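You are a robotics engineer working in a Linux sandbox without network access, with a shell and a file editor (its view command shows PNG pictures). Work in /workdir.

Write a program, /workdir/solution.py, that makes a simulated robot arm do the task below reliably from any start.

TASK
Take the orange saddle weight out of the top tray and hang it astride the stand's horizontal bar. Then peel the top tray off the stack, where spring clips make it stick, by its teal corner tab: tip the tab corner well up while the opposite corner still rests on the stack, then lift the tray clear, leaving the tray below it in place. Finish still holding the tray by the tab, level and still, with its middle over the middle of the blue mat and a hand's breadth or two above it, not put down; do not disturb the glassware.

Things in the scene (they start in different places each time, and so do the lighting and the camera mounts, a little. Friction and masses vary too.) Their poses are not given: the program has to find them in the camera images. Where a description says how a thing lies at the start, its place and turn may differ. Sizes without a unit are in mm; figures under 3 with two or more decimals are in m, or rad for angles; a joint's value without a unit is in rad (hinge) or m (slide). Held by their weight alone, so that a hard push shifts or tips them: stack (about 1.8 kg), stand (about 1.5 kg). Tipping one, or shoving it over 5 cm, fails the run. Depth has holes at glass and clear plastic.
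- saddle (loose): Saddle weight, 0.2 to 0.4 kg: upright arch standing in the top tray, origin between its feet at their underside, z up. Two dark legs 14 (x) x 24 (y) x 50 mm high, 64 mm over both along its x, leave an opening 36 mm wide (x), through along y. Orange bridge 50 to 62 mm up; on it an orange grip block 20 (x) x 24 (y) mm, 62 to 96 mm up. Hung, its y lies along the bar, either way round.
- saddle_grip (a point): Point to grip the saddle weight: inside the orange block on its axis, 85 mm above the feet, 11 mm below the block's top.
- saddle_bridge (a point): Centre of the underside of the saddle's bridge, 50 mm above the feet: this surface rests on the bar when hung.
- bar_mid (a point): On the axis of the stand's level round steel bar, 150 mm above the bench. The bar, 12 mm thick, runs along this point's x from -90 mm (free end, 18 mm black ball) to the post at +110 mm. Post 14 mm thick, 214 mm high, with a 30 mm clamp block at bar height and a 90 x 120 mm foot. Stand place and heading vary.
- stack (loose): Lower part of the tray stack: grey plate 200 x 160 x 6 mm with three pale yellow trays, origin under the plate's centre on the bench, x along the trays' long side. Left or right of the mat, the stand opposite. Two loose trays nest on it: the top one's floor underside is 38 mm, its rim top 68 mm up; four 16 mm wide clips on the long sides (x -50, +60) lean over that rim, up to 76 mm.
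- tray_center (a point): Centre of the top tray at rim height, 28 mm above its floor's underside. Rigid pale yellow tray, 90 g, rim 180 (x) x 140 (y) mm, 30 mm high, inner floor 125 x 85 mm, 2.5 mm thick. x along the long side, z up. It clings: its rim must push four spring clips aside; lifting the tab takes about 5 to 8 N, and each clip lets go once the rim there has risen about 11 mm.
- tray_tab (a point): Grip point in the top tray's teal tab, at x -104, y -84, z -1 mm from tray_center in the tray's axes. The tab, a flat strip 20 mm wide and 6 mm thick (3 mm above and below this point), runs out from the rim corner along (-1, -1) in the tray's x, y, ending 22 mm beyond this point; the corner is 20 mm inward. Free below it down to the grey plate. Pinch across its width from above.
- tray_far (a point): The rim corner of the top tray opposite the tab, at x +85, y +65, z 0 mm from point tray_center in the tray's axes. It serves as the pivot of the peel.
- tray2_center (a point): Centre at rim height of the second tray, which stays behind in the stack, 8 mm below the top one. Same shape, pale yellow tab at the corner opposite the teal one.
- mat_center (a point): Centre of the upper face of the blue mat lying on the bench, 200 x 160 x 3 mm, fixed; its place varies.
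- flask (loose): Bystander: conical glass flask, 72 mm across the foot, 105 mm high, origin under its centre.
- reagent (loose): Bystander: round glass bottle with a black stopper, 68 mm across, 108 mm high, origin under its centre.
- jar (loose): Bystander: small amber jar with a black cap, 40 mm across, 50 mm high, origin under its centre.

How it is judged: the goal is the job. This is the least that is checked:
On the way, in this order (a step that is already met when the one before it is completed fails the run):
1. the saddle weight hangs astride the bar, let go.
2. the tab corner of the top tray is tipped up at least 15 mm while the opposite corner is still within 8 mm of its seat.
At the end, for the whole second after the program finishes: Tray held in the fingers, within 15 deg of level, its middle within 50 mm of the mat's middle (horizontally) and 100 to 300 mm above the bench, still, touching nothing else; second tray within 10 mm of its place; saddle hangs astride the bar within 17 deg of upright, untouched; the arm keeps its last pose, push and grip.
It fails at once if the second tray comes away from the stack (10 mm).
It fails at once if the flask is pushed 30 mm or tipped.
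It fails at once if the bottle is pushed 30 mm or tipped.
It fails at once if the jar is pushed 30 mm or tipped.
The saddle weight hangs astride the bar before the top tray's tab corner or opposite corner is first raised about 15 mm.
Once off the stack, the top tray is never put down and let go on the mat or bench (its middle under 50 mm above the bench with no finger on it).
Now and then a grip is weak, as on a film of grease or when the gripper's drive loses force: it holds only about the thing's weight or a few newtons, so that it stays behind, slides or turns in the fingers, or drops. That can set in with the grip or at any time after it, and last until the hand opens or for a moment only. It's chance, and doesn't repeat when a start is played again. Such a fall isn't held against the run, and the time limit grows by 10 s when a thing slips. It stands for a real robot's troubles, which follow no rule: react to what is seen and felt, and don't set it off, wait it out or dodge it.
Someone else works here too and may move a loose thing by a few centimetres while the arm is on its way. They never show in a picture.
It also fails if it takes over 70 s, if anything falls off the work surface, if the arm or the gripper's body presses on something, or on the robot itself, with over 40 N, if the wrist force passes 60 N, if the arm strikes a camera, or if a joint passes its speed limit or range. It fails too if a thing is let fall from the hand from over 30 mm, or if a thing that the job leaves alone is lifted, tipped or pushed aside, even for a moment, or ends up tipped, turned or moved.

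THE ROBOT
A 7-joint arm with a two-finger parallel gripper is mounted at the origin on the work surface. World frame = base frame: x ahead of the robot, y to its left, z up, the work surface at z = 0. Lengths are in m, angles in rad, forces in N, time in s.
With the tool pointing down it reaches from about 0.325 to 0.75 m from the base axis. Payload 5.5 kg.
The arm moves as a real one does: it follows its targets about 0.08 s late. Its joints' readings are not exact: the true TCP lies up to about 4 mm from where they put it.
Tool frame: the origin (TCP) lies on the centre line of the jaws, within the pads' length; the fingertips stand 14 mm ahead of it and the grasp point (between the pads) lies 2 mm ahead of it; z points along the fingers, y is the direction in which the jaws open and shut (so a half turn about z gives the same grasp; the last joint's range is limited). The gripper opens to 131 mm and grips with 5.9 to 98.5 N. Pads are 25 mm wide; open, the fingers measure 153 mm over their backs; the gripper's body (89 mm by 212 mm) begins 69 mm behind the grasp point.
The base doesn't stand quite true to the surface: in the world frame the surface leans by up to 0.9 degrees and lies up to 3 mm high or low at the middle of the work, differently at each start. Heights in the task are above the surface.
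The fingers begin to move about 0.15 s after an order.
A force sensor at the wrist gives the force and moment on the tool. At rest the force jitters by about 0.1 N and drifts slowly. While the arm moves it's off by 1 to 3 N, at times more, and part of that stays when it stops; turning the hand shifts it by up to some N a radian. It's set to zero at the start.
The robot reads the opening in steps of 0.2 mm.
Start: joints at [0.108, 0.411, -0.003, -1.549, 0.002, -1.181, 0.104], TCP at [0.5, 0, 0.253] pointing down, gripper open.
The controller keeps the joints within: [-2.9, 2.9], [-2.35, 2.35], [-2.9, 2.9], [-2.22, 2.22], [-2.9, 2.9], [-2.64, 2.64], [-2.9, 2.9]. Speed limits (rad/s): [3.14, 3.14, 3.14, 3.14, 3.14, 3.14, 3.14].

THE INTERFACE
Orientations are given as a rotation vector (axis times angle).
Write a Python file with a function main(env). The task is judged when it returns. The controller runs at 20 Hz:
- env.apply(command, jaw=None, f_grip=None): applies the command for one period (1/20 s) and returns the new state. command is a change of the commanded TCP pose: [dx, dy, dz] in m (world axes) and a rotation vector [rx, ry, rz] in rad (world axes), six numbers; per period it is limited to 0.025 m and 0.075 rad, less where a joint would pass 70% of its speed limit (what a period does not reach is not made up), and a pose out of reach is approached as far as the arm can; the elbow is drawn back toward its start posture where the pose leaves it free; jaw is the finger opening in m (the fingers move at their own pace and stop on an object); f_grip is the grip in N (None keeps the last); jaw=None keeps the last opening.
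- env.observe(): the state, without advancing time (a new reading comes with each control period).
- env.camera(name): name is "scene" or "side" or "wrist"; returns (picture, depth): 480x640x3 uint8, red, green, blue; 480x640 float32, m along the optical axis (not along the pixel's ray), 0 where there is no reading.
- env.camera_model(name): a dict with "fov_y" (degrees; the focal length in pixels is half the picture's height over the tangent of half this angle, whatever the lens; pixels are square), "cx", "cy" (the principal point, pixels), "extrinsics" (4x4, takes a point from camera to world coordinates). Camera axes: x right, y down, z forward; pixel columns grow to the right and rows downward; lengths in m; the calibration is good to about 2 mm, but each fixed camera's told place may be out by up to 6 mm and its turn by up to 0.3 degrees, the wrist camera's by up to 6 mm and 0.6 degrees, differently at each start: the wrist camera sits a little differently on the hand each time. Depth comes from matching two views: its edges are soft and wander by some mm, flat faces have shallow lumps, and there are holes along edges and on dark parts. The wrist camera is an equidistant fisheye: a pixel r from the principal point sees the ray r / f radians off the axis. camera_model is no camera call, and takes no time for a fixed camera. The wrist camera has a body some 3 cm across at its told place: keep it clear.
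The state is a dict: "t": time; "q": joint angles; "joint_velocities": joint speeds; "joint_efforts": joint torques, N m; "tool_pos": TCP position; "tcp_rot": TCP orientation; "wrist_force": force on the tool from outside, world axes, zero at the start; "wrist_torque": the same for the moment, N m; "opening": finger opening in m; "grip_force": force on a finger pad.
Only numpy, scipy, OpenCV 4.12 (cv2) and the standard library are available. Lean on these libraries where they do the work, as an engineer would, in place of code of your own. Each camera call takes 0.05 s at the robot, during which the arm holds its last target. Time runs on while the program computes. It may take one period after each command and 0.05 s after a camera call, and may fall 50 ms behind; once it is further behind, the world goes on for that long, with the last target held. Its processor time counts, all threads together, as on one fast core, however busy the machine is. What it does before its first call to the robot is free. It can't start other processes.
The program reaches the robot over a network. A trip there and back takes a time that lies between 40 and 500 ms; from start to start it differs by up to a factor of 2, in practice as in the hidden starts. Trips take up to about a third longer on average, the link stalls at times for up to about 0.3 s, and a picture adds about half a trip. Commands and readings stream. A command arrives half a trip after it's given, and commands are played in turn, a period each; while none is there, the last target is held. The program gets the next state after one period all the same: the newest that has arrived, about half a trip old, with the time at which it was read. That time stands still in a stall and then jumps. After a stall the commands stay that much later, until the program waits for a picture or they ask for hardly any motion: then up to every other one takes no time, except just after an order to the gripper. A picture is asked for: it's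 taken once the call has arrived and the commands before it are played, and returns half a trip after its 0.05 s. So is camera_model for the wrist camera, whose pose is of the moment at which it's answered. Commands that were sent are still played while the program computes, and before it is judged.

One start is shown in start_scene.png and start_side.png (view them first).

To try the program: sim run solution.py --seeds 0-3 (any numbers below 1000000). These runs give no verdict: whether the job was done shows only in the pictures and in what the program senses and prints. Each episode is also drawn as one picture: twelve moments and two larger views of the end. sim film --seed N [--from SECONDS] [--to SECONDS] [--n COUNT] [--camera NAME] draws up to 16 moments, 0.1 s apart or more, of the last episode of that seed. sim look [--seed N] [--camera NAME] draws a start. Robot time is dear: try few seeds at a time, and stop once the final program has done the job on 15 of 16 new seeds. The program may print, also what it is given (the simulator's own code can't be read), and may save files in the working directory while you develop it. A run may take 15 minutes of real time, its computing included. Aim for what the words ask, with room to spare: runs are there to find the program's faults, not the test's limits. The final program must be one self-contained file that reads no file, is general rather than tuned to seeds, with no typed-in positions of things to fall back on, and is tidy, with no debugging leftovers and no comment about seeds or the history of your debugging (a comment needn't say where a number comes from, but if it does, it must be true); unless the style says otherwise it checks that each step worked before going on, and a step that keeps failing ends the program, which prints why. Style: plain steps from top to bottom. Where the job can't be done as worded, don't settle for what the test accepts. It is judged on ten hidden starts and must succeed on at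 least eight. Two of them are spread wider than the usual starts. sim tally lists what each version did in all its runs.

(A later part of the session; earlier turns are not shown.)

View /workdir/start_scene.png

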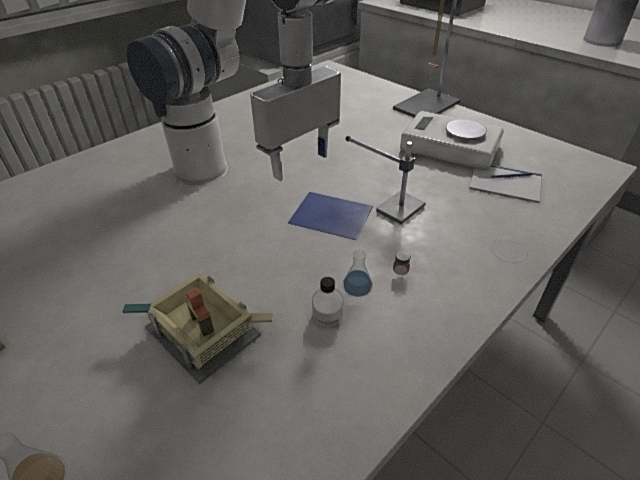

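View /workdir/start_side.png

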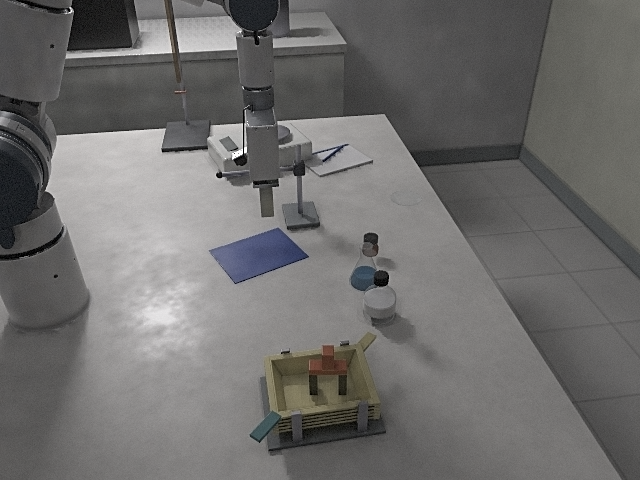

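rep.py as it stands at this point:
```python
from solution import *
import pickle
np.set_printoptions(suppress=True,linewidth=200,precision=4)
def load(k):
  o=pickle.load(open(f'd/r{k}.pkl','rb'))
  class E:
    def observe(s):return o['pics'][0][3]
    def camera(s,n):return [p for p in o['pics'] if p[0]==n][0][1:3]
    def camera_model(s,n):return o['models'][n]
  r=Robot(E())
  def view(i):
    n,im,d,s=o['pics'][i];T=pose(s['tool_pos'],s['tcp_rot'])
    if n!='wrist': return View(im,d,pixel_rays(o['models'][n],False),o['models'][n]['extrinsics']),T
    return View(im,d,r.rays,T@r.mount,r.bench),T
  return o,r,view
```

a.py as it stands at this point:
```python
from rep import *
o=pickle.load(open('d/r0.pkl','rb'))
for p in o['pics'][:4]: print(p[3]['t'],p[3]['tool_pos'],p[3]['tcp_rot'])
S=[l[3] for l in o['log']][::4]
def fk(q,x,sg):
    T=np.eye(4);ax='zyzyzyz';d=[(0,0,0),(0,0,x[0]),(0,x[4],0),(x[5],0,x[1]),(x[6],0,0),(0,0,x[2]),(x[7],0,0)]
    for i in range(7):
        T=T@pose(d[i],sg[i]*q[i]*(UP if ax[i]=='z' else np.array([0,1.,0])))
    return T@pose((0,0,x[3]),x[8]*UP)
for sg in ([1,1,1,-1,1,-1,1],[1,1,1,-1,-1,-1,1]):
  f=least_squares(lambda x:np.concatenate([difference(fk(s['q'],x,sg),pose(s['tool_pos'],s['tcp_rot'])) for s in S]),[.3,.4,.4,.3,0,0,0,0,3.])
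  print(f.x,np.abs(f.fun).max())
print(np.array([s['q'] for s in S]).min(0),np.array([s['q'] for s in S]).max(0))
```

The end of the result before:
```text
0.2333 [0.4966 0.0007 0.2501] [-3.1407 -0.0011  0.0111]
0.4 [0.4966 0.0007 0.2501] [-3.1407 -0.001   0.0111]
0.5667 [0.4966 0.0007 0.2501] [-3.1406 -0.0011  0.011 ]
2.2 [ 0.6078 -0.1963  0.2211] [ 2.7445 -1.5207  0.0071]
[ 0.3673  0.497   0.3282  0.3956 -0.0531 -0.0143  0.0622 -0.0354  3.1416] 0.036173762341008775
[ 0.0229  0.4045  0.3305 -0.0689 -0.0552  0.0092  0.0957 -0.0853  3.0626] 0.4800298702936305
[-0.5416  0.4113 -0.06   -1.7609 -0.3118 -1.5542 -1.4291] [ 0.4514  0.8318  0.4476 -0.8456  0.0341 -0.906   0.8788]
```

```bash
cd /workdir; cat > a.py <<'E'
from rep import *
import itertools
o=pickle.load(open('d/r0.pkl','rb'))
S=[l[3] for l in o['log']][::12]
def fk(q,x,sg):
    T=np.eye(4);ax='zyzyzyz';d=[(0,0,0),(0,0,x[0]),(0,x[4],0),(x[5],0,x[1]),(x[6],0,0),(0,0,x[2]),(x[7],0,0)]
    for i in range(7):
        T=T@pose(d[i],sg[i]*q[i]*(UP if ax[i]=='z' else np.array([0,1.,0])))
    return T@pose((0,0,x[3]),x[8]*UP)
for a,b,c in itertools.product((1,-1),repeat=3):
  sg=[1,1,a,-1,b,-1,c]
  f=least_squares(lambda x:np.concatenate([difference(fk(s['q'],x,sg),pose(s['tool_pos'],s['tcp_rot'])) for s in S]),[.3,.4,.4,.3,0,0,0,0,3.],max_nfev=12)
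  print(sg,f.x,np.abs(f.fun).max())
print(np.array([np.r_[s['q'],s['tool_pos']] for s in S])[::4])
E
python3 a.py
```

```text
[1, 1, 1, -1, 1, -1, 1] [ 0.3652  0.4998  0.3276  0.3944 -0.0529 -0.013   0.0628 -0.0332  3.1416] 0.036176263471643155
[1, 1, 1, -1, 1, -1, -1] [ 0.3652  0.4998  0.3276  0.3944 -0.0529 -0.013   0.0628 -0.0332  2.7529] 2.469284593940935
[1, 1, 1, -1, -1, -1, 1] [ 0.0212  0.4095  0.3294 -0.0679 -0.0552  0.0089  0.0973 -0.0835  3.0625] 0.47488582471942214
[1, 1, 1, -1, -1, -1, -1] [ 0.0212  0.4095  0.3294 -0.0679 -0.0552  0.0089  0.0973 -0.0835  2.6685] 2.464953311484946
[1, 1, -1, -1, 1, -1, 1] [-0.4814  0.5353  0.3973 -0.3521 -0.0527 -0.0125 -0.0603  0.1216  2.9227] 0.5964739425442419
[1, 1, -1, -1, 1, -1, -1] [-0.4814  0.5353  0.3973 -0.3521 -0.0527 -0.0125 -0.0603  0.1216  2.5247] 2.4053077570896635
[1, 1, -1, -1, -1, -1, 1] [-0.8434  0.648   0.3328 -0.479   0.0091 -0.1891 -0.0648 -0.0037  2.8416] 0.39272438678232
[1, 1, -1, -1, -1, -1, -1] [-0.8434  0.648   0.3328 -0.479   0.0091 -0.1891 -0.0648 -0.0037  2.4566] 2.4458649413546025
[[ 0.1077  0.4113 -0.0022 -1.5559  0.0027 -1.1811  0.1039  0.4966  0.0007  0.2502]
 [-0.233   0.7657  0.0214 -1.1915 -0.0169 -1.1829  0.7456  0.6021 -0.19    0.1668]
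 [-0.2717  0.7313  0.0984 -1.2166 -0.0714 -1.1923  0.7709  0.6029 -0.1883  0.176 ]
 [ 0.2417  0.6395  0.3294 -1.1172 -0.1987 -1.4084  0.8745  0.6073  0.209   0.2621]
 [ 0.4294  0.8174  0.3451 -0.9718 -0.2548 -1.3808  0.734   0.6086  0.3385  0.1964]
 [ 0.4514  0.8106  0.321  -0.8714 -0.2284 -1.4908  0.7069  0.6052  0.3377  0.2344]
 [-0.3998  0.5205  0.1853 -1.3449 -0.0953 -1.2758 -1.0812  0.5388 -0.2125  0.2562]
 [-0.4944  0.7978  0.1261 -1.4481 -0.1129 -0.9063 -1.4008  0.5268 -0.2917  0.0646]
 [-0.4194  0.8006  0.0682 -1.4132 -0.1351 -0.9515 -1.3569  0.528  -0.2911  0.0805]
 [-0.312   0.7827  0.0201 -1.3476 -0.2234 -1.0853 -1.2529  0.53   -0.2881  0.1276]
 [-0.3302  0.5595  0.0579 -1.5226 -0.023  -1.0459 -1.3269  0.5115 -0.2046  0.1806]]
```

```bash
cd /workdir; cat > solution.py <<'E'
"""Hang the saddle weight on the stand's bar, then peel the top tray off the stack and hold it over the mat.

The fixed cameras say roughly where things are. The wrist camera, calibrated on the fingers, gives the poses
for gripping and checks each step. Poses are 4x4 matrices in the world frame; lengths in m, angles in rad.
"""
from types import SimpleNamespace

import cv2
import numpy as np
from scipy.optimize import least_squares
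from scipy.spatial.transform import Rotation

PERIOD = 0.05
DEG = np.pi / 180
UP = np.array([0.0, 0.0, 1.0])
ATTEMPTS = 4

# Arm.
START_TCP = (0.5, 0.0, 0.253)
SHOULDER = np.array([0.0, 0.0, 0.365])
WRIST_TO_TCP = 0.39
WRIST_REACH = (0.36, 0.78)              # from the shoulder
MAX_TWIST = 2.55                        # of the hand against the arm's own heading
TRAVEL_HEIGHT = 0.26                    # the fingertips pass over the stand's post

# Gripper, in the tool frame.
TIP = 0.014
PAD_HALF_WIDTH = 0.0125
PAD_TOP = -0.034
APPROACH_OPENING = 0.06
EMPTY_OPENING = 0.014                   # narrower than anything that is gripped
SADDLE_FORCE = 60
TAB_FORCE = 85
HINGE_FORCE = 8                         # carries the tray, but lets it turn

# Saddle, in its own frame.
SADDLE_GRIP = np.array([0.0, 0.0, 0.083])
SADDLE_BRIDGE = np.array([0.0, 0.0, 0.050])

# Stand.
BAR_HEIGHT = 0.150
BAR_RADIUS = 0.006
BAR_MID_TO_POST = 0.110

# Tray, from its centre.
TRAY_TAB = np.array([-0.104, -0.084, -0.001])
TRAY_FAR = np.array([0.085, 0.065, 0.0])
SEAT_HEIGHT = 0.066
PEEL_ANGLE = 11 * DEG
HOLD_HEIGHT = 0.175

# OpenCV hue range and least saturation, after white balance on the bench.
COLOURS = {"orange": (3, 16, 80), "yellow": (19, 36, 35), "teal": (76, 102, 35), "blue": (104, 126, 45)}


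class Setback(Exception):
    """A step went wrong, but the hand may be opened and the thing fetched again."""


class Failure(Exception):
    """The job cannot go on."""


# ---------------------------------------------------------------- geometry

def pose(position=(0, 0, 0), rotvec=(0, 0, 0)):
    T = np.eye(4)
    T[:3, :3] = Rotation.from_rotvec(rotvec).as_matrix()
    T[:3, 3] = position
    return T


def to_world(T, points):
    return points @ T[:3, :3].T + T[:3, 3]


def to_local(T, points):
    return (points - T[:3, 3]) @ T[:3, :3]


def shifted(T, offset):
    return pose(offset) @ T


def turned(T, pivot, rotvec):
    return pose(pivot, rotvec) @ pose(-pivot) @ T


def difference(A, B):
    """The world-frame shift and turn that take pose A to pose B."""
    return np.r_[B[:3, 3] - A[:3, 3], Rotation.from_matrix(B[:3, :3] @ A[:3, :3].T).as_rotvec()]


def close_to(A, B, length, angle):
    step = difference(A, B)
    return np.linalg.norm(step[:3]) < length and np.linalg.norm(step[3:]) < angle


def heading(vector):
    return np.arctan2(vector[1], vector[0])


def wrap(angle):
    return (angle + np.pi) % (2 * np.pi) - np.pi


def unit(vector):
    return vector / np.linalg.norm(vector)


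def tilt(T):
    return np.arccos(np.clip(T[2, 2], -1, 1))


FLIP = pose(rotvec=(np.pi, 0, 0))           # between a thing's z up and the tool's z down
TAB_FRAME = pose(TRAY_TAB, 45 * DEG * UP)   # x runs along the tab toward the tray


def pointing_down(position, yaw):
    return pose(position, yaw * UP) @ FLIP


def lean_of(T):
    """The shortest turn from upright to this pose's z."""
    return Rotation.align_vectors(T[:3, 2], UP)[0].as_rotvec()


def levelled(T):
    return turned(T, T[:3, 3], -lean_of(T))


def wrist_centre(tool):
    return tool[:3, 3] - WRIST_TO_TCP * tool[:3, 2]


def twist(tool):
    """The hand's yaw against the arm's heading, which is about what the last joint has to turn."""
    return wrap(heading(levelled(tool @ FLIP)[:3, 0]) - heading(wrist_centre(tool)))


def reachable(tool):
    reach = np.linalg.norm(wrist_centre(tool) - SHOULDER)
    return WRIST_REACH[0] < reach < WRIST_REACH[1] and abs(twist(tool)) < MAX_TWIST


def thin(points, count):
    return points[np.linspace(0, len(points) - 1, min(count, len(points))).astype(int)]


def near(points, centre, radius):
    return points[np.linalg.norm(points[:, :2] - centre[:2], axis=1) < radius]


def clusters(points, cell):
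    """Split points into groups that hang together when seen from above, largest first."""
    if len(points) == 0:
        return []
    ij = ((points[:, :2] - points[:, :2].min(0)) / cell).astype(int)
    grid = np.zeros(ij.max(0) + 1, np.uint8)
    grid[ij[:, 0], ij[:, 1]] = 1
    count, labels = cv2.connectedComponents(grid)
    label = labels[ij[:, 0], ij[:, 1]]
    return sorted((points[label == k] for k in range(1, count)), key=len, reverse=True)


def long_axis(points):
    return np.r_[np.linalg.eigh(np.cov(points[:, :2].T))[1][:, 1], 0.0]


# ---------------------------------------------------------------- shapes, as signed distances

def box_distance(points, centre, half):
    q = np.abs(points - centre) - half
    return np.linalg.norm(np.maximum(q, 0), axis=1) + np.minimum(q.max(1), 0)


def saddle_distance(points):
    """The saddle's orange part: the bridge and the grip block."""
    return np.minimum(box_distance(points, (0, 0, 0.056), (0.032, 0.012, 0.006)),
                      box_distance(points, (0, 0, 0.073), (0.010, 0.012, 0.023)))


def tab_distance(points):
    return box_distance(to_local(TAB_FRAME, points), (0.002, 0, 0), (0.024, 0.010, 0.003))


def tray_distance(points):
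    """The tray's upper side: floor, sloping walls, rim and tab."""
    out = np.maximum(np.abs(points[:, 0]) - 0.0625, np.abs(points[:, 1]) - 0.0425)
    floor = points[:, 2] + 0.0255
    wall = 0.503 * floor - 0.864 * out
    dish = np.maximum.reduce([np.minimum(floor, wall), points[:, 2] - 0.002, out - 0.0275])
    return np.minimum(dish, tab_distance(points))


def finger_distance(points, opening):
    mirrored = np.c_[points[:, 0], np.abs(points[:, 1]), points[:, 2]]
    return box_distance(mirrored, (0, opening / 2 + 0.0055, TIP - 0.041), (PAD_HALF_WIDTH, 0.0055, 0.041))


def hand_distance(points):
    """The gripper's body, the camera and the wrist."""
    return np.minimum.reduce([box_distance(points, (0, 0, -0.122), (0.045, 0.106, 0.055)),
                              box_distance(points, (0.075, 0, -0.175), (0.02, 0.02, 0.025)),
                              box_distance(points, (0, 0, -0.31), (0.06, 0.06, 0.14))])


def hand_is_clear(tool, obstacles):
    return np.sum(hand_distance(to_local(tool, obstacles)) < 0.012) < 4


def fit_shape(distance, points, guess, steps=15):
    """Refine a pose so that the points lie on the shape."""
    centre = points.mean(0)

    def moved(x):                           # x: shift in mm, turn in degrees
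        return shifted(turned(guess, centre, DEG * x[3:]), x[:3] / 1000)

    def misfit(x):
        return np.r_[1000 * distance(to_local(moved(x), points)), 0.02 * x]

    return moved(least_squares(misfit, np.zeros(6), loss="soft_l1", x_scale=5, max_nfev=steps, ftol=1e-3).x)


def on_shape(distance, points, T, eye):
    """Which points lie on a face of the shape that is turned toward the eye."""
    local, sight = to_local(T, points), to_local(T, eye) - to_local(T, points)
    there = distance(local)
    nearer = distance(local + 0.002 * sight / np.linalg.norm(sight, axis=1, keepdims=True))
    return (np.abs(there) < 0.002) & (nearer > there)


# ---------------------------------------------------------------- seeing

def focal_length(model):
    return 240 / np.tan(np.radians(model["fov_y"]) / 2)


def pixel_rays(model, fisheye):
    row, column = np.mgrid[:480, :640]
    x, y = (column - model["cx"]) / focal_length(model), (row - model["cy"]) / focal_length(model)
    if fisheye:
        angle = np.hypot(x, y) + 1e-9
        x, y = x * np.tan(angle) / angle, y * np.tan(angle) / angle
    return np.dstack([x, y, np.ones_like(x)]).reshape(-1, 3).astype(np.float32)


def fit_bench(points):
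    """The bench plane z = a x + b y + c, as (a, b, c)."""
    x, y, z = points.T
    low = thin(points[(np.abs(z) < 0.02) & (x > 0.25) & (x < 0.8) & (np.abs(y) < 0.45)], 3000)
    A = 1000 * np.c_[low[:, :2], np.ones(len(low))]
    return least_squares(lambda c: A @ c - 1000 * low[:, 2], np.zeros(3), lambda c: A, loss="cauchy").x


class View:
    """One picture as coloured world points with their heights above the bench."""

    def __init__(self, picture, depth, rays, camera, bench=None):
        kernel = np.ones((3, 3), np.uint8)
        spread = cv2.dilate(depth, kernel) - cv2.erode(np.where(depth > 0, depth, np.float32(9)), kernel)
        keep = np.flatnonzero((depth > 0) & (spread < 0.03 * depth))      # drops the smear along edges
        self.eye = camera[:3, 3]
        self.points = to_world(camera.astype(np.float32), rays.take(keep, 0) * depth.take(keep)[:, None])
        self.bench = fit_bench(self.points[::7]) if bench is None else bench
        self.height = self.points @ np.float32([-self.bench[0], -self.bench[1], 1]) - np.float32(self.bench[2])
        on_bench = picture.reshape(-1, 3)[keep[np.abs(self.height) < 0.012][::20]].astype(float)
        greys = on_bench[np.ptp(on_bench, axis=1) < 0.2 * on_bench.max(1)]
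        white = np.median(greys, axis=0) if len(greys) > 50 else np.ones(3)
        balanced = cv2.transform(cv2.blur(picture, (3, 3)), np.diag(white.mean() / white))
        self.hsv = cv2.cvtColor(balanced, cv2.COLOR_RGB2HSV).reshape(-1, 3).take(keep, 0)

    def select(self, colour=None, low=-0.01, high=0.5):
        """Points over the work area with this colour and height."""
        keep = (self.height > low) & (self.height < high)
        if colour:
            first, last, saturation = COLOURS[colour]
            hue, sat, value = self.hsv.T
            keep &= (hue >= first) & (hue <= last) & (sat >= saturation) & (value > 30)
        points = self.points[keep].astype(float)
        reach = np.hypot(points[:, 0], points[:, 1])
        return points[(reach > 0.2) & (reach < 0.95) & (points[:, 0] > 0.1) & (np.abs(points[:, 1]) < 0.65)]


def gather(views, *selection):
    return np.vstack([view.select(*selection) for view in views])


def mount_correction(view, tool, opening):
    """The error in the wrist camera's told mount, from where it sees the open fingers' pads."""
    points = to_local(tool, view.points[view.height > 0.15])
    points = points[(np.abs(points[:, 0]) < 0.025) & (points[:, 2] > -0.05) & (points[:, 2] < 0.02)]
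    corners = []
    for side in (1, -1):
        finger = points[np.abs(side * points[:, 1] - opening / 2) < 0.02]
        middle = finger[(finger[:, 2] > -0.024) & (finger[:, 2] < 0.002)]
        if len(middle) < 100:
            raise Failure("the wrist camera does not see the fingers")
        front = np.median(middle[middle[:, 0] > np.percentile(middle[:, 0], 90) - 0.0015, 0])
        face = np.median(middle[(middle[:, 0] < front - 0.003) & (middle[:, 0] > front - 0.018), 1])
        pad = finger[(np.abs(finger[:, 1] - face) < 0.0012) & (np.abs(finger[:, 0] - front + 0.007) < 0.005)]
        corners.append((front, face, np.percentile(pad[:, 2], 1)))
    left, right = np.array(corners)
    turn = np.arctan2(left[0] - right[0], left[1] - right[1])
    return pose((PAD_HALF_WIDTH, 0, PAD_TOP), turn * UP) @ pose(-(left + right) / 2)


def find_glass(depths, models):
    """Glass gives no depth: the places that lie in a hole in both fixed cameras."""
    places = np.mgrid[0.25:0.95:0.01, -0.6:0.6:0.01, 0.025:0.11:0.02].reshape(3, -1).T
    for depth, model in zip(depths, models):
        holes = np.pad(cv2.erode((depth == 0).astype(np.uint8), np.ones((3, 3), np.uint8)), 1)
        local = to_local(model["extrinsics"], places)
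        pixel = focal_length(model) * local[:, :2] / local[:, 2:] + (model["cx"], model["cy"])
        column, row = np.clip(np.round(pixel).astype(int) + 1, 0, (641, 481)).T
        places = places[holes[row, column] > 0]
    return places


def find_mat(views):
    groups = clusters(gather(views, "blue", -0.005, 0.012), 0.006)
    if not groups or len(groups[0]) < 500:
        raise Failure("the mat is not to be seen")
    (x, y), _, _ = cv2.minAreaRect(groups[0][:, :2].astype(np.float32))
    return np.array([x, y, np.median(groups[0][:, 2])])


def rough_bar(views):
    """Rough pose of the bar's middle, x toward the post."""
    upper = gather(views, None, 0.170, 0.215)
    for group in clusters(gather(views, None, 0.142, 0.162), 0.012):
        if len(group) < 30:
            break
        centre, axis = group.mean(0), long_axis(group)
        along, across = (group - centre) @ axis, (group - centre) @ np.cross(UP, axis)
        post = max((near(upper, centre + end * axis, 0.04) for end in (along.min(), along.max())), key=len)
        if 0.12 < np.ptp(along) < 0.28 and np.median(np.abs(across)) < 0.015 and len(post) >= 10:
            post = np.median(post, axis=0)
            axis = unit((post - np.median(group[np.linalg.norm((group - post)[:, :2], axis=1) > 0.07], axis=0))
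                        * (1, 1, 0))
            return pose(np.r_[post[:2], centre[2]] - BAR_MID_TO_POST * axis, heading(axis) * UP)
    raise Failure("the stand's bar is not to be seen")


def find_bar(view, bar, saddle):
    """Pose of the bar's middle in a wrist view, near where it was last seen, or None."""
    top = near(view.select(None, 0.200, 0.222), to_world(bar, np.array([BAR_MID_TO_POST, 0, 0])), 0.065)
    points = near(view.select(None, BAR_HEIGHT - 0.008, BAR_HEIGHT + 0.013), bar[:3, 3], 0.17)
    if saddle is not None:
        top, points = (p[box_distance(to_local(saddle, p), (0, 0, 0.07), (0.045, 0.018, 0.08)) > 0.004]
                       for p in (top, points))
    if len(top) < 30:
        return None
    post = np.median(top, axis=0)
    from_post = np.linalg.norm((points - post)[:, :2], axis=1)
    points = thin(points[(from_post > 0.025) & (from_post < 0.185) & ((post - points) @ bar[:3, 0] > 0.02)], 1200)
    if len(points) < 100:
        return None
    centre = np.median(points, axis=0)
    guess = pose(centre - 0.005 * UP, heading(post - centre) * UP)
    slope = view.bench[:2] @ guess[:2, 0]

    def moved(x):                           # x: sideways and upward in mm, yaw in degrees
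        return guess @ pose((0, x[0] / 1000, x[1] / 1000), DEG * x[2] * UP) @ pose(rotvec=(0, -slope, 0))

    def misfit(x):
        return 1000 * (np.linalg.norm(to_local(moved(x), points)[:, 1:], axis=1) - BAR_RADIUS)

    fit = least_squares(misfit, np.zeros(3), loss="cauchy", max_nfev=20, ftol=1e-4)
    if np.median(np.abs(fit.fun)) > 1.5:
        return None
    found = moved(fit.x)
    return found @ pose((to_local(found, post)[0] - BAR_MID_TO_POST, 0, 0))


def find_saddle(view, place, guess=None):
    """Pose of the saddle near a place in a wrist view, however it lies, or None."""
    groups = clusters(near(view.select("orange", 0.004), place, 0.12), 0.012)
    if not groups or len(groups[0]) < 150:
        return None
    points, few = thin(groups[0], 700), thin(groups[0], 120)
    axis, top = long_axis(points), np.percentile(points[:, 2], 95)

    def share(T):
        return on_shape(saddle_distance, points, T, view.eye).mean()

    summit = np.median(points[points[:, 2] > top - 0.005], axis=0)
    upright = pose(np.r_[summit[:2], top - 0.096], heading(axis) * UP)
    for start in ([] if guess is None else [guess]) + [upright]:
        found = fit_shape(saddle_distance, points, start)
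        if share(found) > 0.88:
            return found
    middle = points.mean(0) + 0.008 * unit(points.mean(0) - view.eye)
    fallen = [pose(rotvec=(roll * DEG, 0, 0)) for roll in (-135, -90, -45, 0, 45, 90, 135)]
    fallen += [pose(rotvec=k * 90 * DEG * UP) @ pose(rotvec=lying)
               for k in range(4) for lying in ((0, 90 * DEG, 0), (90 * DEG, 0, 0))]
    starts = (pose(middle, heading(axis) * UP) @ T @ pose((0, 0, -0.067)) for T in fallen)
    best = max((fit_shape(saddle_distance, few, start, steps=7) for start in starts), key=share)
    found = max(found, fit_shape(saddle_distance, points, best), key=share)
    return found if share(found) > 0.75 else None


def find_tray(view, place, guess=None):
    """Pose of the tray whose teal tab is near a place in a wrist view, or None."""
    groups = clusters(near(view.select("teal", 0.005), place, 0.22), 0.008)
    if not groups or len(groups[0]) < 60:
        return None
    tab = thin(groups[0], 200)
    body = thin(near(view.select("yellow"), tab.mean(0), 0.26), 2500)

    def support(T):
        if on_shape(tab_distance, tab, T, view.eye).mean() < 0.6:
            return 0
        return on_shape(tray_distance, body, T, view.eye).mean()

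    def refined(T):
        for margin in (0.02, 0.005):
            close = body[np.abs(tray_distance(to_local(T, body))) < margin]
            T = fit_shape(tray_distance, np.vstack([tab, thin(close, 600)]), T, steps=10)
        return T

    if len(body) < 300:
        return None
    found = [] if guess is None else [refined(guess)]
    if not found or support(found[0]) < 0.7:
        normal, _, along = np.linalg.eigh(np.cov(tab.T))[1].T
        normal = normal * np.sign(normal @ (view.eye - tab.mean(0)))
        root = body[np.argsort(np.linalg.norm(body - tab.mean(0), axis=1))[:15]].mean(0)
        along = along * np.sign(along @ (root - tab.mean(0)))
        start = pose(tab.mean(0) + (np.percentile((tab - tab.mean(0)) @ along, 98) - 0.025) * along - 0.003 * normal)
        start[:3, :3] = np.c_[along, np.cross(normal, along), normal]
        found += [refined(T @ np.linalg.inv(TAB_FRAME)) for T in (start, levelled(start))]
    best = max(found, key=support)
    return best if support(best) > 0.25 else None


# ---------------------------------------------------------------- the robot

class Robot:
    """Smooth streamed moves, and pictures taken at rest."""

    def __init__(self, env):
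        self.env = env
        self.state = env.observe()
        self.target = pointing_down(START_TCP, 0)
        model = env.camera_model("wrist")
        self.rays = pixel_rays(model, fisheye=True)
        tool = self.measured()
        self.mount = np.linalg.inv(tool) @ model["extrinsics"]
        picture, depth = env.camera("wrist")
        view = View(picture, depth, self.rays, tool @ self.mount)
        self.mount = mount_correction(view, tool, self.state["opening"]) @ self.mount
        self.bench = View(picture, depth, self.rays, tool @ self.mount).bench

    def measured(self):
        return pose(self.state["tool_pos"], self.state["tcp_rot"])

    def bench_z(self, place):
        return self.bench @ (place[0], place[1], 1)

    def holding(self):
        return self.state["opening"] > EMPTY_OPENING

    def in_hand(self, thing):
        """A thing's pose in the tool frame."""
        return np.linalg.inv(self.measured()) @ thing

    def wait(self, seconds):
        for _ in range(round(seconds / PERIOD)):
            self.state = self.env.apply(np.zeros(6))

    def jaws(self, opening, force=None):
        self.state = self.env.apply(np.zeros(6), jaw=opening, f_grip=force)

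    def grip(self, force):
        self.jaws(0.0, force)
        for _ in range(30):
            self.wait(PERIOD)
            if self.state["grip_force"] > 0.8 * force or self.state["opening"] < 0.025:
                break
        self.wait(0.15)

    def release(self):
        self.jaws(APPROACH_OPENING)
        for _ in range(30):
            self.wait(PERIOD)
            if abs(self.state["opening"] - APPROACH_OPENING) < 0.005:
                break

    def step_to(self, goal):
        self.state = self.env.apply(difference(self.target, goal))
        self.target = goal

    def follow(self, path, seconds, max_force=20):
        """Run along path(0..1), starting and stopping gently; back off if the hand runs into something."""
        count = max(2, int(np.ceil(seconds / PERIOD)))
        force, passed = self.state["wrist_force"], [self.target]
        for s in (1 - np.cos(np.pi * np.arange(1, count + 1) / count)) / 2:
            self.step_to(path(s))
            passed.append(self.target)
            if np.linalg.norm(self.state["wrist_force"] - force) > max_force:
                for earlier in passed[-2:-14:-1]:
                    self.step_to(earlier)
                return False
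        return True

    def move(self, goal, speed=0.25, via=None, max_force=20):
        """Move straight, or bending toward a point, turning the way that the last joint allows."""
        a, b = self.target @ FLIP, goal @ FLIP
        middle = (a[:3, 3] + b[:3, 3]) / 2 if via is None else via
        lean_a, lean_b = lean_of(a), lean_of(b)
        yaw = heading(levelled(a)[:3, 0])
        turn = twist(goal) - twist(self.target) + heading(wrist_centre(goal)) - heading(wrist_centre(self.target))

        def path(s):
            position = (1 - s) ** 2 * a[:3, 3] + 2 * s * (1 - s) * middle + s ** 2 * b[:3, 3]
            return pose(position, (1 - s) * lean_a + s * lean_b) @ pointing_down((0, 0, 0), yaw + s * turn)

        length = np.linalg.norm(middle - a[:3, 3]) + np.linalg.norm(b[:3, 3] - middle)
        seconds = max(length / speed, 2.6 * np.sqrt(length), np.hypot(turn, 1.8 * np.linalg.norm(lean_b - lean_a)) / 0.85)
        return self.follow(path, seconds, max_force)

    def rise_to(self, height):
        self.move(shifted(self.target, max(0, height - self.target[2, 3]) * UP))

    def lower_until_supported(self, depth):
        """Creep down until the weight in the hand is taken from it; say whether it was."""
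        self.wait(0.45)
        forces = []
        for _ in range(4):
            self.wait(PERIOD)
            forces.append(self.state["wrist_force"][2])
        for _ in range(round(depth / 0.0002)):
            self.step_to(shifted(self.target, -0.0002 * UP))
            if self.state["wrist_force"][2] - np.mean(forces) > 1.2:
                self.step_to(shifted(self.target, 0.0006 * UP))
                return True
        return False

    def look(self):
        """A wrist view at rest."""
        self.wait(0.35)
        picture, depth = self.env.camera("wrist")
        self.state = self.env.observe()
        if not close_to(self.target, self.measured(), 0.007, 1.5 * DEG):      # the arm fell short of a move
            self.target = self.measured()
        return View(picture, depth, self.rays, self.measured() @ self.mount, self.bench)

    def survey(self):
        """Views from all cameras with the hand where it started, and the points that stand up from the bench."""
        models = [self.env.camera_model(name) for name in ("scene", "side")]
        wrist = self.look()
        shots = [self.env.camera(name) for name in ("scene", "side")]
        fixed = [View(*shot, pixel_rays(model, False), model["extrinsics"]) for shot, model in zip(shots, models)]
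        glass = find_glass([depth for _, depth in shots], models)
        return SimpleNamespace(views=fixed + [wrist], fixed=fixed,
                               obstacles=np.vstack([thin(gather(fixed, None, 0.015, 0.22), 6000), glass]))

    def start_over(self):
        """Open the hand, draw it back and survey the bench again."""
        self.release()
        self.move(self.target @ pose((0, 0, -0.04)), 0.1)
        self.rise_to(TRAVEL_HEIGHT)
        self.move(pointing_down(np.r_[START_TCP[:2], TRAVEL_HEIGHT], 0))
        return self.survey()


def close_in(robot, find_grasp, standoff):
    """Bring the open fingers round a thing, looking again on the way in case it has been moved."""
    for _ in range(5):
        grasp = find_grasp(robot.look())
        before = grasp @ pose((0, 0, -standoff))
        if close_to(robot.target, before, 0.005, 3 * DEG):
            break
        if robot.target[2, 3] > before[2, 3] + 0.03 and not close_to(robot.target, before, 1, 30 * DEG):
            robot.move(shifted(before, (robot.target[2, 3] - before[2, 3]) * UP))
        robot.move(before, 0.15)
    else:
        raise Setback("the hand cannot be lined up for the grip")
    if not robot.move(grasp, 0.05, max_force=5):
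        raise Setback("the fingers bumped into something")
    for _ in range(3):
        grasp = find_grasp(robot.look())
        if close_to(robot.target, grasp, 0.0015, 0.7 * DEG):
            return
        if not close_to(robot.target, grasp, 0.012, 12 * DEG):
            raise Setback("the thing has moved from between the fingers")
        robot.move(grasp, 0.03)


# ---------------------------------------------------------------- the saddle

def choose_saddle_grasp(robot, view, saddle, scene):
    """The best free grasp on the block, as a tool pose in the saddle's frame.

    Along its axis and across its x if that can be had; a fallen saddle needs a slanting hand.
    """
    around = thin(near(view.select(None, -0.01, robot.measured()[2, 3] - 0.03), saddle[:3, 3], 0.16), 8000)
    around = around[box_distance(to_local(saddle, around), (0, 0, 0.048), (0.032, 0.012, 0.048)) > 0.005]
    others = scene.obstacles[np.linalg.norm(scene.obstacles - to_world(saddle, SADDLE_BRIDGE), axis=1) > 0.065]
    options = []
    for quarter in range(4):
        for slant in DEG * np.array([0, 30, -30, 45, -45, 60, -60, 70, -70]):
            tool = saddle @ pose(SADDLE_GRIP, (quarter + 1) * 90 * DEG * UP) @ FLIP @ pose(rotvec=(0, slant, 0))
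            if tilt(tool @ FLIP) > 56 * DEG or not reachable(tool):
                continue
            for rise in (0, 0.004, 0.008, 0.012):
                raised = shifted(tool, rise * UP)
                if np.sum(finger_distance(to_local(raised, around), APPROACH_OPENING) < 0.003) < 3:
                    if hand_is_clear(raised, others):
                        cost = slant ** 2 + tilt(tool @ FLIP) ** 2 + (slant != 0) + quarter % 2 + 30 * rise
                        options.append((cost + 0.1 * abs(twist(tool)), np.linalg.inv(saddle) @ raised))
                    break
    if not options:
        raise Setback("the saddle lies where it cannot be gripped")
    return min(options, key=lambda option: option[0])[1]


def pick_saddle(robot, scene):
    """Grip the saddle wherever it is and lift it a little; return its pose in the hand."""
    groups = clusters(gather(scene.views, "orange", 0.004, 0.22), 0.012)
    if not groups or len(groups[0]) < 40:
        raise Setback("the saddle is not to be seen")
    place = groups[0].mean(0)
    yaw = heading(place) + wrap(2 * (heading(long_axis(groups[0])) + np.pi / 2 - heading(place))) / 2
    robot.jaws(APPROACH_OPENING)
    robot.move(pointing_down(np.r_[place[:2] - 0.03 * np.array([np.cos(yaw), np.sin(yaw)]), TRAVEL_HEIGHT], yaw))
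    saddle = grasp = None

    def find_grasp(view):
        nonlocal saddle, grasp
        found = find_saddle(view, place if saddle is None else saddle[:3, 3], saddle)
        if found is None:
            raise Setback("the wrist camera does not find the saddle")
        if tilt(found) < 4 * DEG:
            found = turned(found, to_world(found, SADDLE_GRIP), -lean_of(found))
        if saddle is None or not close_to(saddle, found, 0.015, 15 * DEG):
            grasp = choose_saddle_grasp(robot, view, found, scene)
        saddle = found
        return saddle @ grasp

    close_in(robot, find_grasp, 0.042)
    gripped = robot.in_hand(saddle)
    robot.grip(SADDLE_FORCE)
    low = robot.target
    robot.move(shifted(low, 0.025 * (saddle[:3, 2] if tilt(saddle) < 50 * DEG else UP)), 0.06)
    held = saddle_in_hand(robot, robot.look(), gripped)
    slid = np.linalg.norm(to_world(held, SADDLE_GRIP) - to_world(gripped, SADDLE_GRIP))
    if slid > 0.007:
        robot.move(shifted(low, min(slid, 0.025) * UP), 0.05, max_force=6)
        raise Setback("the saddle slides in the fingers")
    return held


def saddle_in_hand(robot, view, held):
    """Check that the saddle is still held, and measure its pose in the hand afresh."""
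    if not robot.holding():
        raise Setback("the saddle has slipped from the fingers")
    saddle = find_saddle(view, robot.target[:3, 3], robot.measured() @ held)
    return held if saddle is None else robot.in_hand(saddle)


def held_squarely(held):
    return held[2, 2] < -np.cos(20 * DEG) and abs(held[1, 0]) > 0.9


def stand_saddle_up(robot, scene, held, mat):
    """Set a saddle that was picked up lying on its feet on the mat."""
    place = np.r_[mat[:2], robot.bench_z(mat) + 0.003]
    others = scene.obstacles[np.linalg.norm(scene.obstacles - robot.target[:3, 3], axis=1) > 0.09]
    tools = [pose(place, yaw * UP) @ np.linalg.inv(held) for yaw in np.arange(0, 360, 15) * DEG]
    tools = [tool for tool in tools if reachable(tool) and hand_is_clear(tool, others)]
    if not tools:
        raise Failure("there is no room to stand the saddle up")
    tool = min(tools, key=lambda T: abs(twist(T) - twist(robot.target))
               + 10 * abs(np.linalg.norm(wrist_centre(T) - SHOULDER) - 0.6))
    upright = tool @ held
    robot.rise_to(TRAVEL_HEIGHT)
    robot.move(shifted(tool, (TRAVEL_HEIGHT - tool[2, 3]) * UP))
    for gap in (0.03, 0.005):
        held = saddle_in_hand(robot, robot.look(), held)
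        upright = levelled(np.c_[(robot.measured() @ held)[:, :3], upright[:, 3]])
        robot.move(shifted(upright, gap * UP) @ np.linalg.inv(held), 0.1, max_force=8)
    robot.lower_until_supported(0.014)
    raise Setback("the saddle had fallen over and is now stood on the mat")


def hang_saddle(robot, held, bar, mat):
    """Carry the saddle to the bar, lower it on, let go and check how it hangs; return its pose."""

    def hand_pose(gap):
        hung = [pose(bar[:3, 3] + (BAR_RADIUS + gap) * UP - SADDLE_BRIDGE, (heading(bar[:3, 0]) + side) * UP)
                for side in (np.pi / 2, -np.pi / 2)]
        return max((T @ np.linalg.inv(held) for T in hung), key=lambda tool: tool[:3, 0] @ bar[:3, 0])

    def look_at_both():
        nonlocal held, bar
        for _ in range(3):
            view = robot.look()
            held = saddle_in_hand(robot, view, held)
            found = find_bar(view, bar, robot.measured() @ held)
            if found is not None:
                bar = found
                return
        raise Failure("the wrist camera does not find the bar")

    over = 0.085                            # the feet clear the bar by 35 mm
    robot.rise_to(hand_pose(over)[2, 3] - 0.01)
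    robot.move(hand_pose(over), via=np.r_[mat[:2], hand_pose(over)[2, 3]])
    for _ in range(4):
        look_at_both()
        if close_to(robot.target, hand_pose(over), 0.006, 4 * DEG):
            break
        robot.move(hand_pose(over), 0.1)
    else:
        raise Failure("the saddle cannot be lined up with the bar")
    for _ in range(3):
        if robot.move(hand_pose(0.010), 0.07, max_force=5):
            break
        robot.move(hand_pose(over), 0.1)
        look_at_both()
        robot.move(hand_pose(over), 0.1)
    else:
        raise Failure("the saddle keeps catching on the bar")
    look_at_both()
    robot.move(hand_pose(0.003), 0.02)
    if not robot.lower_until_supported(0.008):
        print("The bar was not felt under the saddle; it is let go at the height seen.")
    saddle = robot.measured() @ held
    robot.release()
    robot.move(shifted(robot.target, 0.075 * UP), 0.15)

    view = robot.look()
    saddle = find_saddle(view, bar[:3, 3], saddle)
    if saddle is None:
        raise Setback("the saddle is not on the bar")
    found = find_bar(view, bar, saddle)
    along, across, above = to_local(bar if found is None else found, to_world(saddle, SADDLE_BRIDGE))
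    if abs(along) > 0.06 or abs(across) > 0.012 or abs(above - BAR_RADIUS) > 0.006 or tilt(saddle) > 12 * DEG:
        raise Setback("the saddle does not hang straight on the bar")
    print(f"The saddle hangs {tilt(saddle) / DEG:.1f} deg from upright, {1000 * across:.1f} mm off centre.")
    return saddle


# ---------------------------------------------------------------- the tray

def grip_tab(robot, scene):
    """Pinch the teal tab wherever the tray is; return the tray's pose."""
    tabs, bodies = (clusters(gather(scene.views, colour, 0.004, 0.16), 0.012) for colour in ("teal", "yellow"))
    if not bodies:
        raise Setback("no tray is to be seen")
    tabs = [tab for tab in tabs if len(tab) >= 10 and len(near(np.vstack(bodies), tab.mean(0), 0.06)) >= 20]
    if tabs:
        place = tabs[0].mean(0)
        yaw = heading(near(np.vstack(bodies), place, 0.09).mean(0) - place)
        yaw = heading(place) + np.clip(wrap(yaw - heading(place)), -2.2, 2.2)
        hover = np.r_[place[:2], TRAVEL_HEIGHT]
    else:                                   # no tab seen from afar: look over the whole stack
        place = bodies[0].mean(0)
        yaw = heading(place)
        hover = np.r_[place[:2] - 0.09 * unit(place[:2]), 0.32]
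    robot.rise_to(TRAVEL_HEIGHT)
    robot.move(pointing_down(hover, yaw))
    tray = None

    def find_grasp(view):
        nonlocal tray
        tray = find_tray(view, place if tray is None else to_world(tray, TRAY_TAB), tray)
        if tray is None:
            raise Setback("the wrist camera does not find the tray the right way up")
        grasp = tray @ TAB_FRAME @ FLIP
        if tilt(tray) > 10 * DEG:           # a tipped tray is pinched with the hand as upright as the tab allows
            grasp = grasp @ pose(rotvec=(0, np.arctan2(-grasp[2, 0], -grasp[2, 2]), 0))
        if tilt(grasp @ FLIP) > 45 * DEG or abs(twist(grasp)) > 2.8:
            raise Setback("the tab lies where it cannot be pinched")
        return grasp

    close_in(robot, find_grasp, 0.035)
    robot.grip(TAB_FORCE)
    if not 0.017 < robot.state["opening"] < 0.025:
        raise Setback("the fingers missed the tab")
    return tray


def tray_in_hand(robot, held):
    """Check that the tray is still held; return its pose, its pose in the hand, and whether it has shifted there."""
    for _ in range(2):
        view = robot.look()
        if not robot.holding():
            raise Setback("the tab has slipped from the fingers")
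        tray = find_tray(view, robot.target[:3, 3], robot.measured() @ held)
        if tray is not None:
            now = robot.in_hand(tray)
            return tray, now, not close_to(held @ TAB_FRAME, now @ TAB_FRAME, 0.005, 4 * DEG)
    raise Failure("the tray in the hand is not to be seen")


def lay_back(robot, tray, seat):
    """Lay a tray that has shifted in the fingers back on the stack, letting it hinge, for a fresh grip."""
    tab, far = to_world(seat, TRAY_TAB), to_world(seat, TRAY_FAR)
    rest = shifted(seat @ TAB_FRAME @ FLIP, 0.016 * UP)
    if np.linalg.norm((to_world(tray, TRAY_FAR) - far)[:2]) > 0.04:
        length = np.linalg.norm(far - tab)
        inward = unit(far - tab)
        robot.move(shifted(rest, np.r_[robot.target[:2, 3] - tab[:2], length + 0.05]), 0.12)
        tray, _, _ = tray_in_hand(robot, robot.in_hand(tray))
        droop = np.arcsin(np.clip((to_world(tray, TRAY_TAB) - to_world(tray, TRAY_FAR))[2] / length, 0, 1))

        def arc(angle):                     # the hand, with the far corner at its seat
            return shifted(rest, length * ((1 - np.cos(angle)) * inward + np.sin(angle) * UP))

        robot.move(shifted(arc(droop), (robot.target[2, 3] - arc(droop)[2, 3]) * UP), 0.12)
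        robot.move(arc(droop), 0.06, max_force=6)
        robot.jaws(0.0, HINGE_FORCE)
        robot.follow(lambda s: arc((1 - s) * droop), 1 + 2 * droop, max_force=8)
    else:
        lie = to_world(tray, TRAY_TAB) - robot.measured()[:3, 3]
        robot.jaws(0.0, HINGE_FORCE)
        robot.move(shifted(rest, -lie), 0.06, max_force=8)
    raise Setback("the tray shifted in the fingers and is laid back on the stack")


def peel(robot, tray, seat):
    """Tip the tray up about its far corner; return its pose in the hand."""
    start, far, held = robot.target, to_world(tray, TRAY_FAR), robot.in_hand(tray)
    lever = to_world(tray, TRAY_TAB) - far
    angle = max(0, PEEL_ANGLE - np.arcsin(unit(lever)[2]))
    robot.follow(lambda s: turned(start, far, s * angle * unit(np.cross(lever, UP))), 2.0)
    tray, held, slipped = tray_in_hand(robot, held)
    tab_up, far_up = (to_world(tray, point)[2] - to_world(seat, point)[2] for point in (TRAY_TAB, TRAY_FAR))
    if slipped or tab_up < 0.03:
        lay_back(robot, tray, seat)
    print(f"The tab is {1000 * tab_up:.0f} mm up, the far corner {1000 * far_up:.1f} mm.")
    return held


def lift_clear(robot, held, seat):
    """Draw the tray out of the last clip, then level it above the glassware; return its pose in the hand."""
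    robot.move(shifted(robot.target, 0.04 * UP), 0.04)
    tray, held, slipped = tray_in_hand(robot, held)
    if slipped and np.linalg.norm((tray[:3, 3] - seat[:3, 3])[:2]) < 0.05:
        lay_back(robot, tray, seat)
    goal = levelled(tray)
    goal[2, 3] = robot.bench_z(goal[:, 3]) + HOLD_HEIGHT
    robot.move(goal @ np.linalg.inv(held), 0.12)
    return held


def hold_over_mat(robot, scene, held, seat, mat, saddle):
    """Bring the tray level over the mat, clear of the stand, and see that it stays so."""
    stand = np.vstack([scene.obstacles[scene.obstacles[:, 2] > 0.142],
                       to_world(saddle, np.mgrid[-0.03:0.031:0.01, 0:0.001:1, 0:0.1:0.01].reshape(3, -1).T)])
    goal, shifts = None, 0
    for _ in range(6):
        tray, held, slipped = tray_in_hand(robot, held)
        if goal is not None and not slipped and close_to(tray, goal, 0.015, 4 * DEG):
            print(f"The tray is held {tilt(tray) / DEG:.1f} deg from level, "
                  f"{1000 * (tray[2, 3] - robot.bench_z(mat)):.0f} mm above the bench and "
                  f"{1000 * np.linalg.norm(tray[:2, 3] - mat[:2]):.0f} mm from the mat's middle.")
            return
        shifts += slipped
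        if slipped and (goal is None or shifts > 1 or tilt(held @ FLIP) > 60 * DEG):
            lay_back(robot, tray, seat)
        if slipped:                         # lift its far end off the bench and see whether the grip holds again
            robot.move(shifted(robot.target, max(0.02, 0.06 - to_world(tray, TRAY_FAR)[2]) * UP), 0.08)
            goal = shifted(goal, UP)
            continue
        options = []
        for height in (HOLD_HEIGHT, 0.27):
            for turn in np.arange(-120, 121, 10) * DEG:
                option = pose(np.r_[mat[:2], robot.bench_z(mat) + height], (heading(levelled(tray)[:3, 0]) + turn) * UP)
                tool = option @ np.linalg.inv(held)
                gaps = box_distance(to_local(option, stand), (0, 0, -0.013), (0.09, 0.07, 0.015))
                if reachable(tool) and np.sum(gaps < 0.025) < 4 and hand_is_clear(tool, stand):
                    options.append((abs(turn) + 20 * height, option))
        if not options:
            raise Failure("there is no room to hold the tray over the mat")
        goal = min(options, key=lambda option: option[0])[1]
        robot.rise_to((goal @ np.linalg.inv(held))[2, 3] - 0.01)
        robot.move(goal @ np.linalg.inv(held), 0.18)
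    raise Failure("the tray will not stay level")


# ---------------------------------------------------------------- the job

def do_job(robot):
    # 1. See where things are.
    scene = robot.survey()
    mat = find_mat(scene.views)
    bar = rough_bar(scene.fixed)

    # 2. Hang the saddle on the bar.
    for _ in range(ATTEMPTS + 1):
        try:
            held = pick_saddle(robot, scene)
            if not held_squarely(held):
                stand_saddle_up(robot, scene, held, mat)
            saddle = hang_saddle(robot, held, bar, mat)
            break
        except Setback as reason:
            print(f"Saddle: {reason}.")
            scene = robot.start_over()
    else:
        raise Failure("the saddle could not be hung")

    # 3. Peel the top tray off and hold it over the mat.
    seat = None
    for _ in range(ATTEMPTS):
        try:
            tray = grip_tab(robot, scene)
            far = to_world(tray, TRAY_FAR)
            seated = abs(far[2] - robot.bench_z(far) - SEAT_HEIGHT) < 0.008
            if seat is None or (seated and tilt(tray) < 2 * DEG):
                seat = tray
            held = peel(robot, tray, seat) if seated else robot.in_hand(tray)
            held = lift_clear(robot, held, seat)
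            hold_over_mat(robot, scene, held, seat, mat, saddle)
            return
        except Setback as reason:
            print(f"Tray: {reason}.")
            scene = robot.start_over()
    raise Failure("the tray could not be brought over the mat")


def main(env):
    try:
        do_job(Robot(env))
        print("Done.")
    except Failure as reason:
        print(f"Stopped: {reason}.")
E
cat > wrap.py <<'E'

import pickle as _pk, os as _os, traceback as _tb
np.set_printoptions(suppress=True, linewidth=200, precision=4)
_main = main
def _spy(name):
    f=globals()[name]
    def g(*a):
        r=f(*a)
        print('   ',name, None if r is None else ((1000*r[:3,3]).round(1), Rotation.from_matrix(r[:3,:3]).as_euler('ZYX',True).round(1)))
        return r
    globals()[name]=g
for _n in ('find_saddle','find_tray','find_bar','rough_bar','mount_correction'): _spy(_n)
_look=Robot.look
def _l(s):
    T=s.target; v=_look(s); st=s.state
    print('look#%d t=%.1f'%(len(s.env.pics)-1,st['t']),(1000*st['tool_pos']).round(0),'err',(1000*difference(T,s.measured())).round(1),'F',st['wrist_force'].round(1),'op %.1f g %.0f q7 %.2f'%(st['opening']*1e3,st['grip_force'],st['q'][6]))
    return v
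Robot.look=_l
class _Rec:
    def __init__(s, env): s.e=env; s.log=[]; s.pics=[]; s.models={}
    def apply(s, c, jaw=None, f_grip=None):
        jaw,f_grip=_meddle(s,jaw,f_grip)
        st=s.e.apply(c, jaw=jaw, f_grip=f_grip); s.log.append((np.array(c),jaw,f_grip,st)); return st
    def observe(s): return s.e.observe()
    def camera(s,n):
        r=s.e.camera(n); s.pics.append((n,r[0],r[1],s.e.observe())); return r
    def camera_model(s,n):
        m=s.e.camera_model(n); s.models.setdefault(n,m); return m
def _meddle(s,jaw,f): return jaw,f
def main(env):
    r=_Rec(env)
    try: _main(r)
    except BaseException: print(_tb.format_exc()[-900:])
    k=len([f for f in _os.listdir('/workdir/d') if f.startswith('r')])
    while _os.path.exists(f'/workdir/d/r{k}.pkl'): k+=1
    print('saved',k)
    _pk.dump(dict(log=r.log,pics=r.pics,models=r.models),open(f'/workdir/d/r{k}.pkl','wb'))
E
cat > a.py <<'E'
from rep import *
import time
o,r,view=load(0)
def sh(n,T,t): print(n,None if T is None else ((1000*T[:3,3]).round(1), Rotation.from_matrix(T[:3,:3]).as_euler('ZYX',True).round(1)),round(time.process_time()-t,3))
bar=rough_bar([view(1)[0],view(2)[0]]);sh('rough',bar,0)
g=find_glass([o['pics'][i][2] for i in (1,2)],[o['models'][n] for n in('scene','side')]);print([(len(c),c.mean(0),c[:,2].max()) for c in clusters(g,.015)])
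for i in range(3,20):
  v,T=view(i);t=time.process_time()
  if i<13: s=find_saddle(v,T[:3,3]);sh(f'{i} saddle',s,t)
  t=time.process_time()
  if 8<=i<13: sh('   bar',find_bar(v,bar,s),t)
  else: sh(f'   {i} tray',find_tray(v,T[:3,3]),t)
E
OMP_NUM_THREADS=1 python3 a.py
```

```text
rough (array([611.2, 338.3, 145.2]), array([-5.9,  0. ,  0. ])) 0.755
[(87, array([0.7793, 0.1252, 0.0448]), np.float64(0.10500000000000001)), (66, array([ 0.7868, -0.2088,  0.045 ]), np.float64(0.08499999999999999)), (39, array([0.8977, 0.2813, 0.0327]), np.float64(0.065)), (4, array([0.93 , 0.185, 0.105]), np.float64(0.10500000000000001)), (2, array([0.94 , 0.235, 0.085]), np.float64(0.08499999999999999)), (1, array([0.55 , 0.42 , 0.085]), np.float64(0.08499999999999999)), (1, array([ 0.77 , -0.08 ,  0.025]), np.float64(0.025))]
3 saddle (array([ 603.8, -186.9,   41.1]), array([-144.2,   -0.1,   -0.8])) 0.014
   3 tray (array([ 606.4, -183.8,   66.8]), array([15.9,  0.3,  0.5])) 0.032
4 saddle (array([ 601.7, -186.7,   39.3]), array([-143.8,   -0.1,   -0.8])) 0.015
   4 tray (array([ 605.3, -183. ,   65.1]), array([16. ,  0.5,  0.7])) 0.035
5 saddle (array([ 601.3, -188.1,   39.7]), array([-143.9,   -0.1,   -0.5])) 0.015
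   5 tray (array([ 605.3, -183.2,   65.5]), array([16. ,  0.4,  0.6])) 0.034
6 saddle (array([ 601.6, -187.6,   40.4]), array([-144. ,    0.2,   -0.8])) 0.013
   6 tray (array([ 605.7, -183.4,   66.1]), array([16. ,  0.4,  0.8])) 0.031
7 saddle (array([ 601.9, -187.8,   91. ]), array([-143.6,    0.2,   -0.8])) 0.015
   7 tray (array([ 605.4, -182.9,   65.2]), array([15.8,  0.4,  0.5])) 0.033
8 saddle (array([611.3, 337.5, 172.5]), array([82.3, -0.2,  0.6])) 0.012
   bar (array([607.2, 336.3, 149.4]), array([-1.9,  0.7,  0. ])) 0.005
9 saddle (array([604.3, 334.8, 172.2]), array([92.1, -0.1,  1.2])) 0.017
   bar (array([606.4, 337.6, 150. ]), array([-1.6,  0.7,  0. ])) 0.004
10 saddle (array([605.5, 339. , 120.2]), array([88.5, -0.2,  0.8])) 0.013
   bar (array([605.8, 337.6, 148.4]), array([-2.1,  0.7,  0. ])) 0.005
11 saddle (array([605.8, 336.3, 105.4]), array([89.7,  0.3,  1.1])) 0.015
   bar (array([606.2, 337.6, 149.4]), array([-1.8,  0.7, -0. ])) 0.005
12 saddle (array([606. , 337.6, 106. ]), array([89.5,  0.4,  1.2])) 0.012
   bar (array([606.5, 337.5, 150. ]), array([-2. ,  0.7,  0. ])) 0.005
   13 tray (array([ 605. , -181.1,   65.8]), array([16.4,  0.5,  0.2])) 0.034
   14 tray (array([ 604.6, -183.2,   66.6]), array([16.2,  0.6,  0.2])) 0.032
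   15 tray (array([ 605.3, -182.7,   66.5]), array([16.2,  0.6,  0.1])) 0.035
   16 tray (array([ 605.1, -182.6,   66.1]), array([16.2,  0.7,  0.1])) 0.038
   17 tray (array([ 607.1, -181.4,   86.7]), array([15.1,  9.2, -6.9])) 0.038
   18 tray (array([ 605.9, -180.5,  135.8]), array([15.6,  9.5, -7. ])) 0.042
   19 tray (array([549.5,  89.5, 183.9]), array([15.1, -0. , -0. ])) 0.038
```

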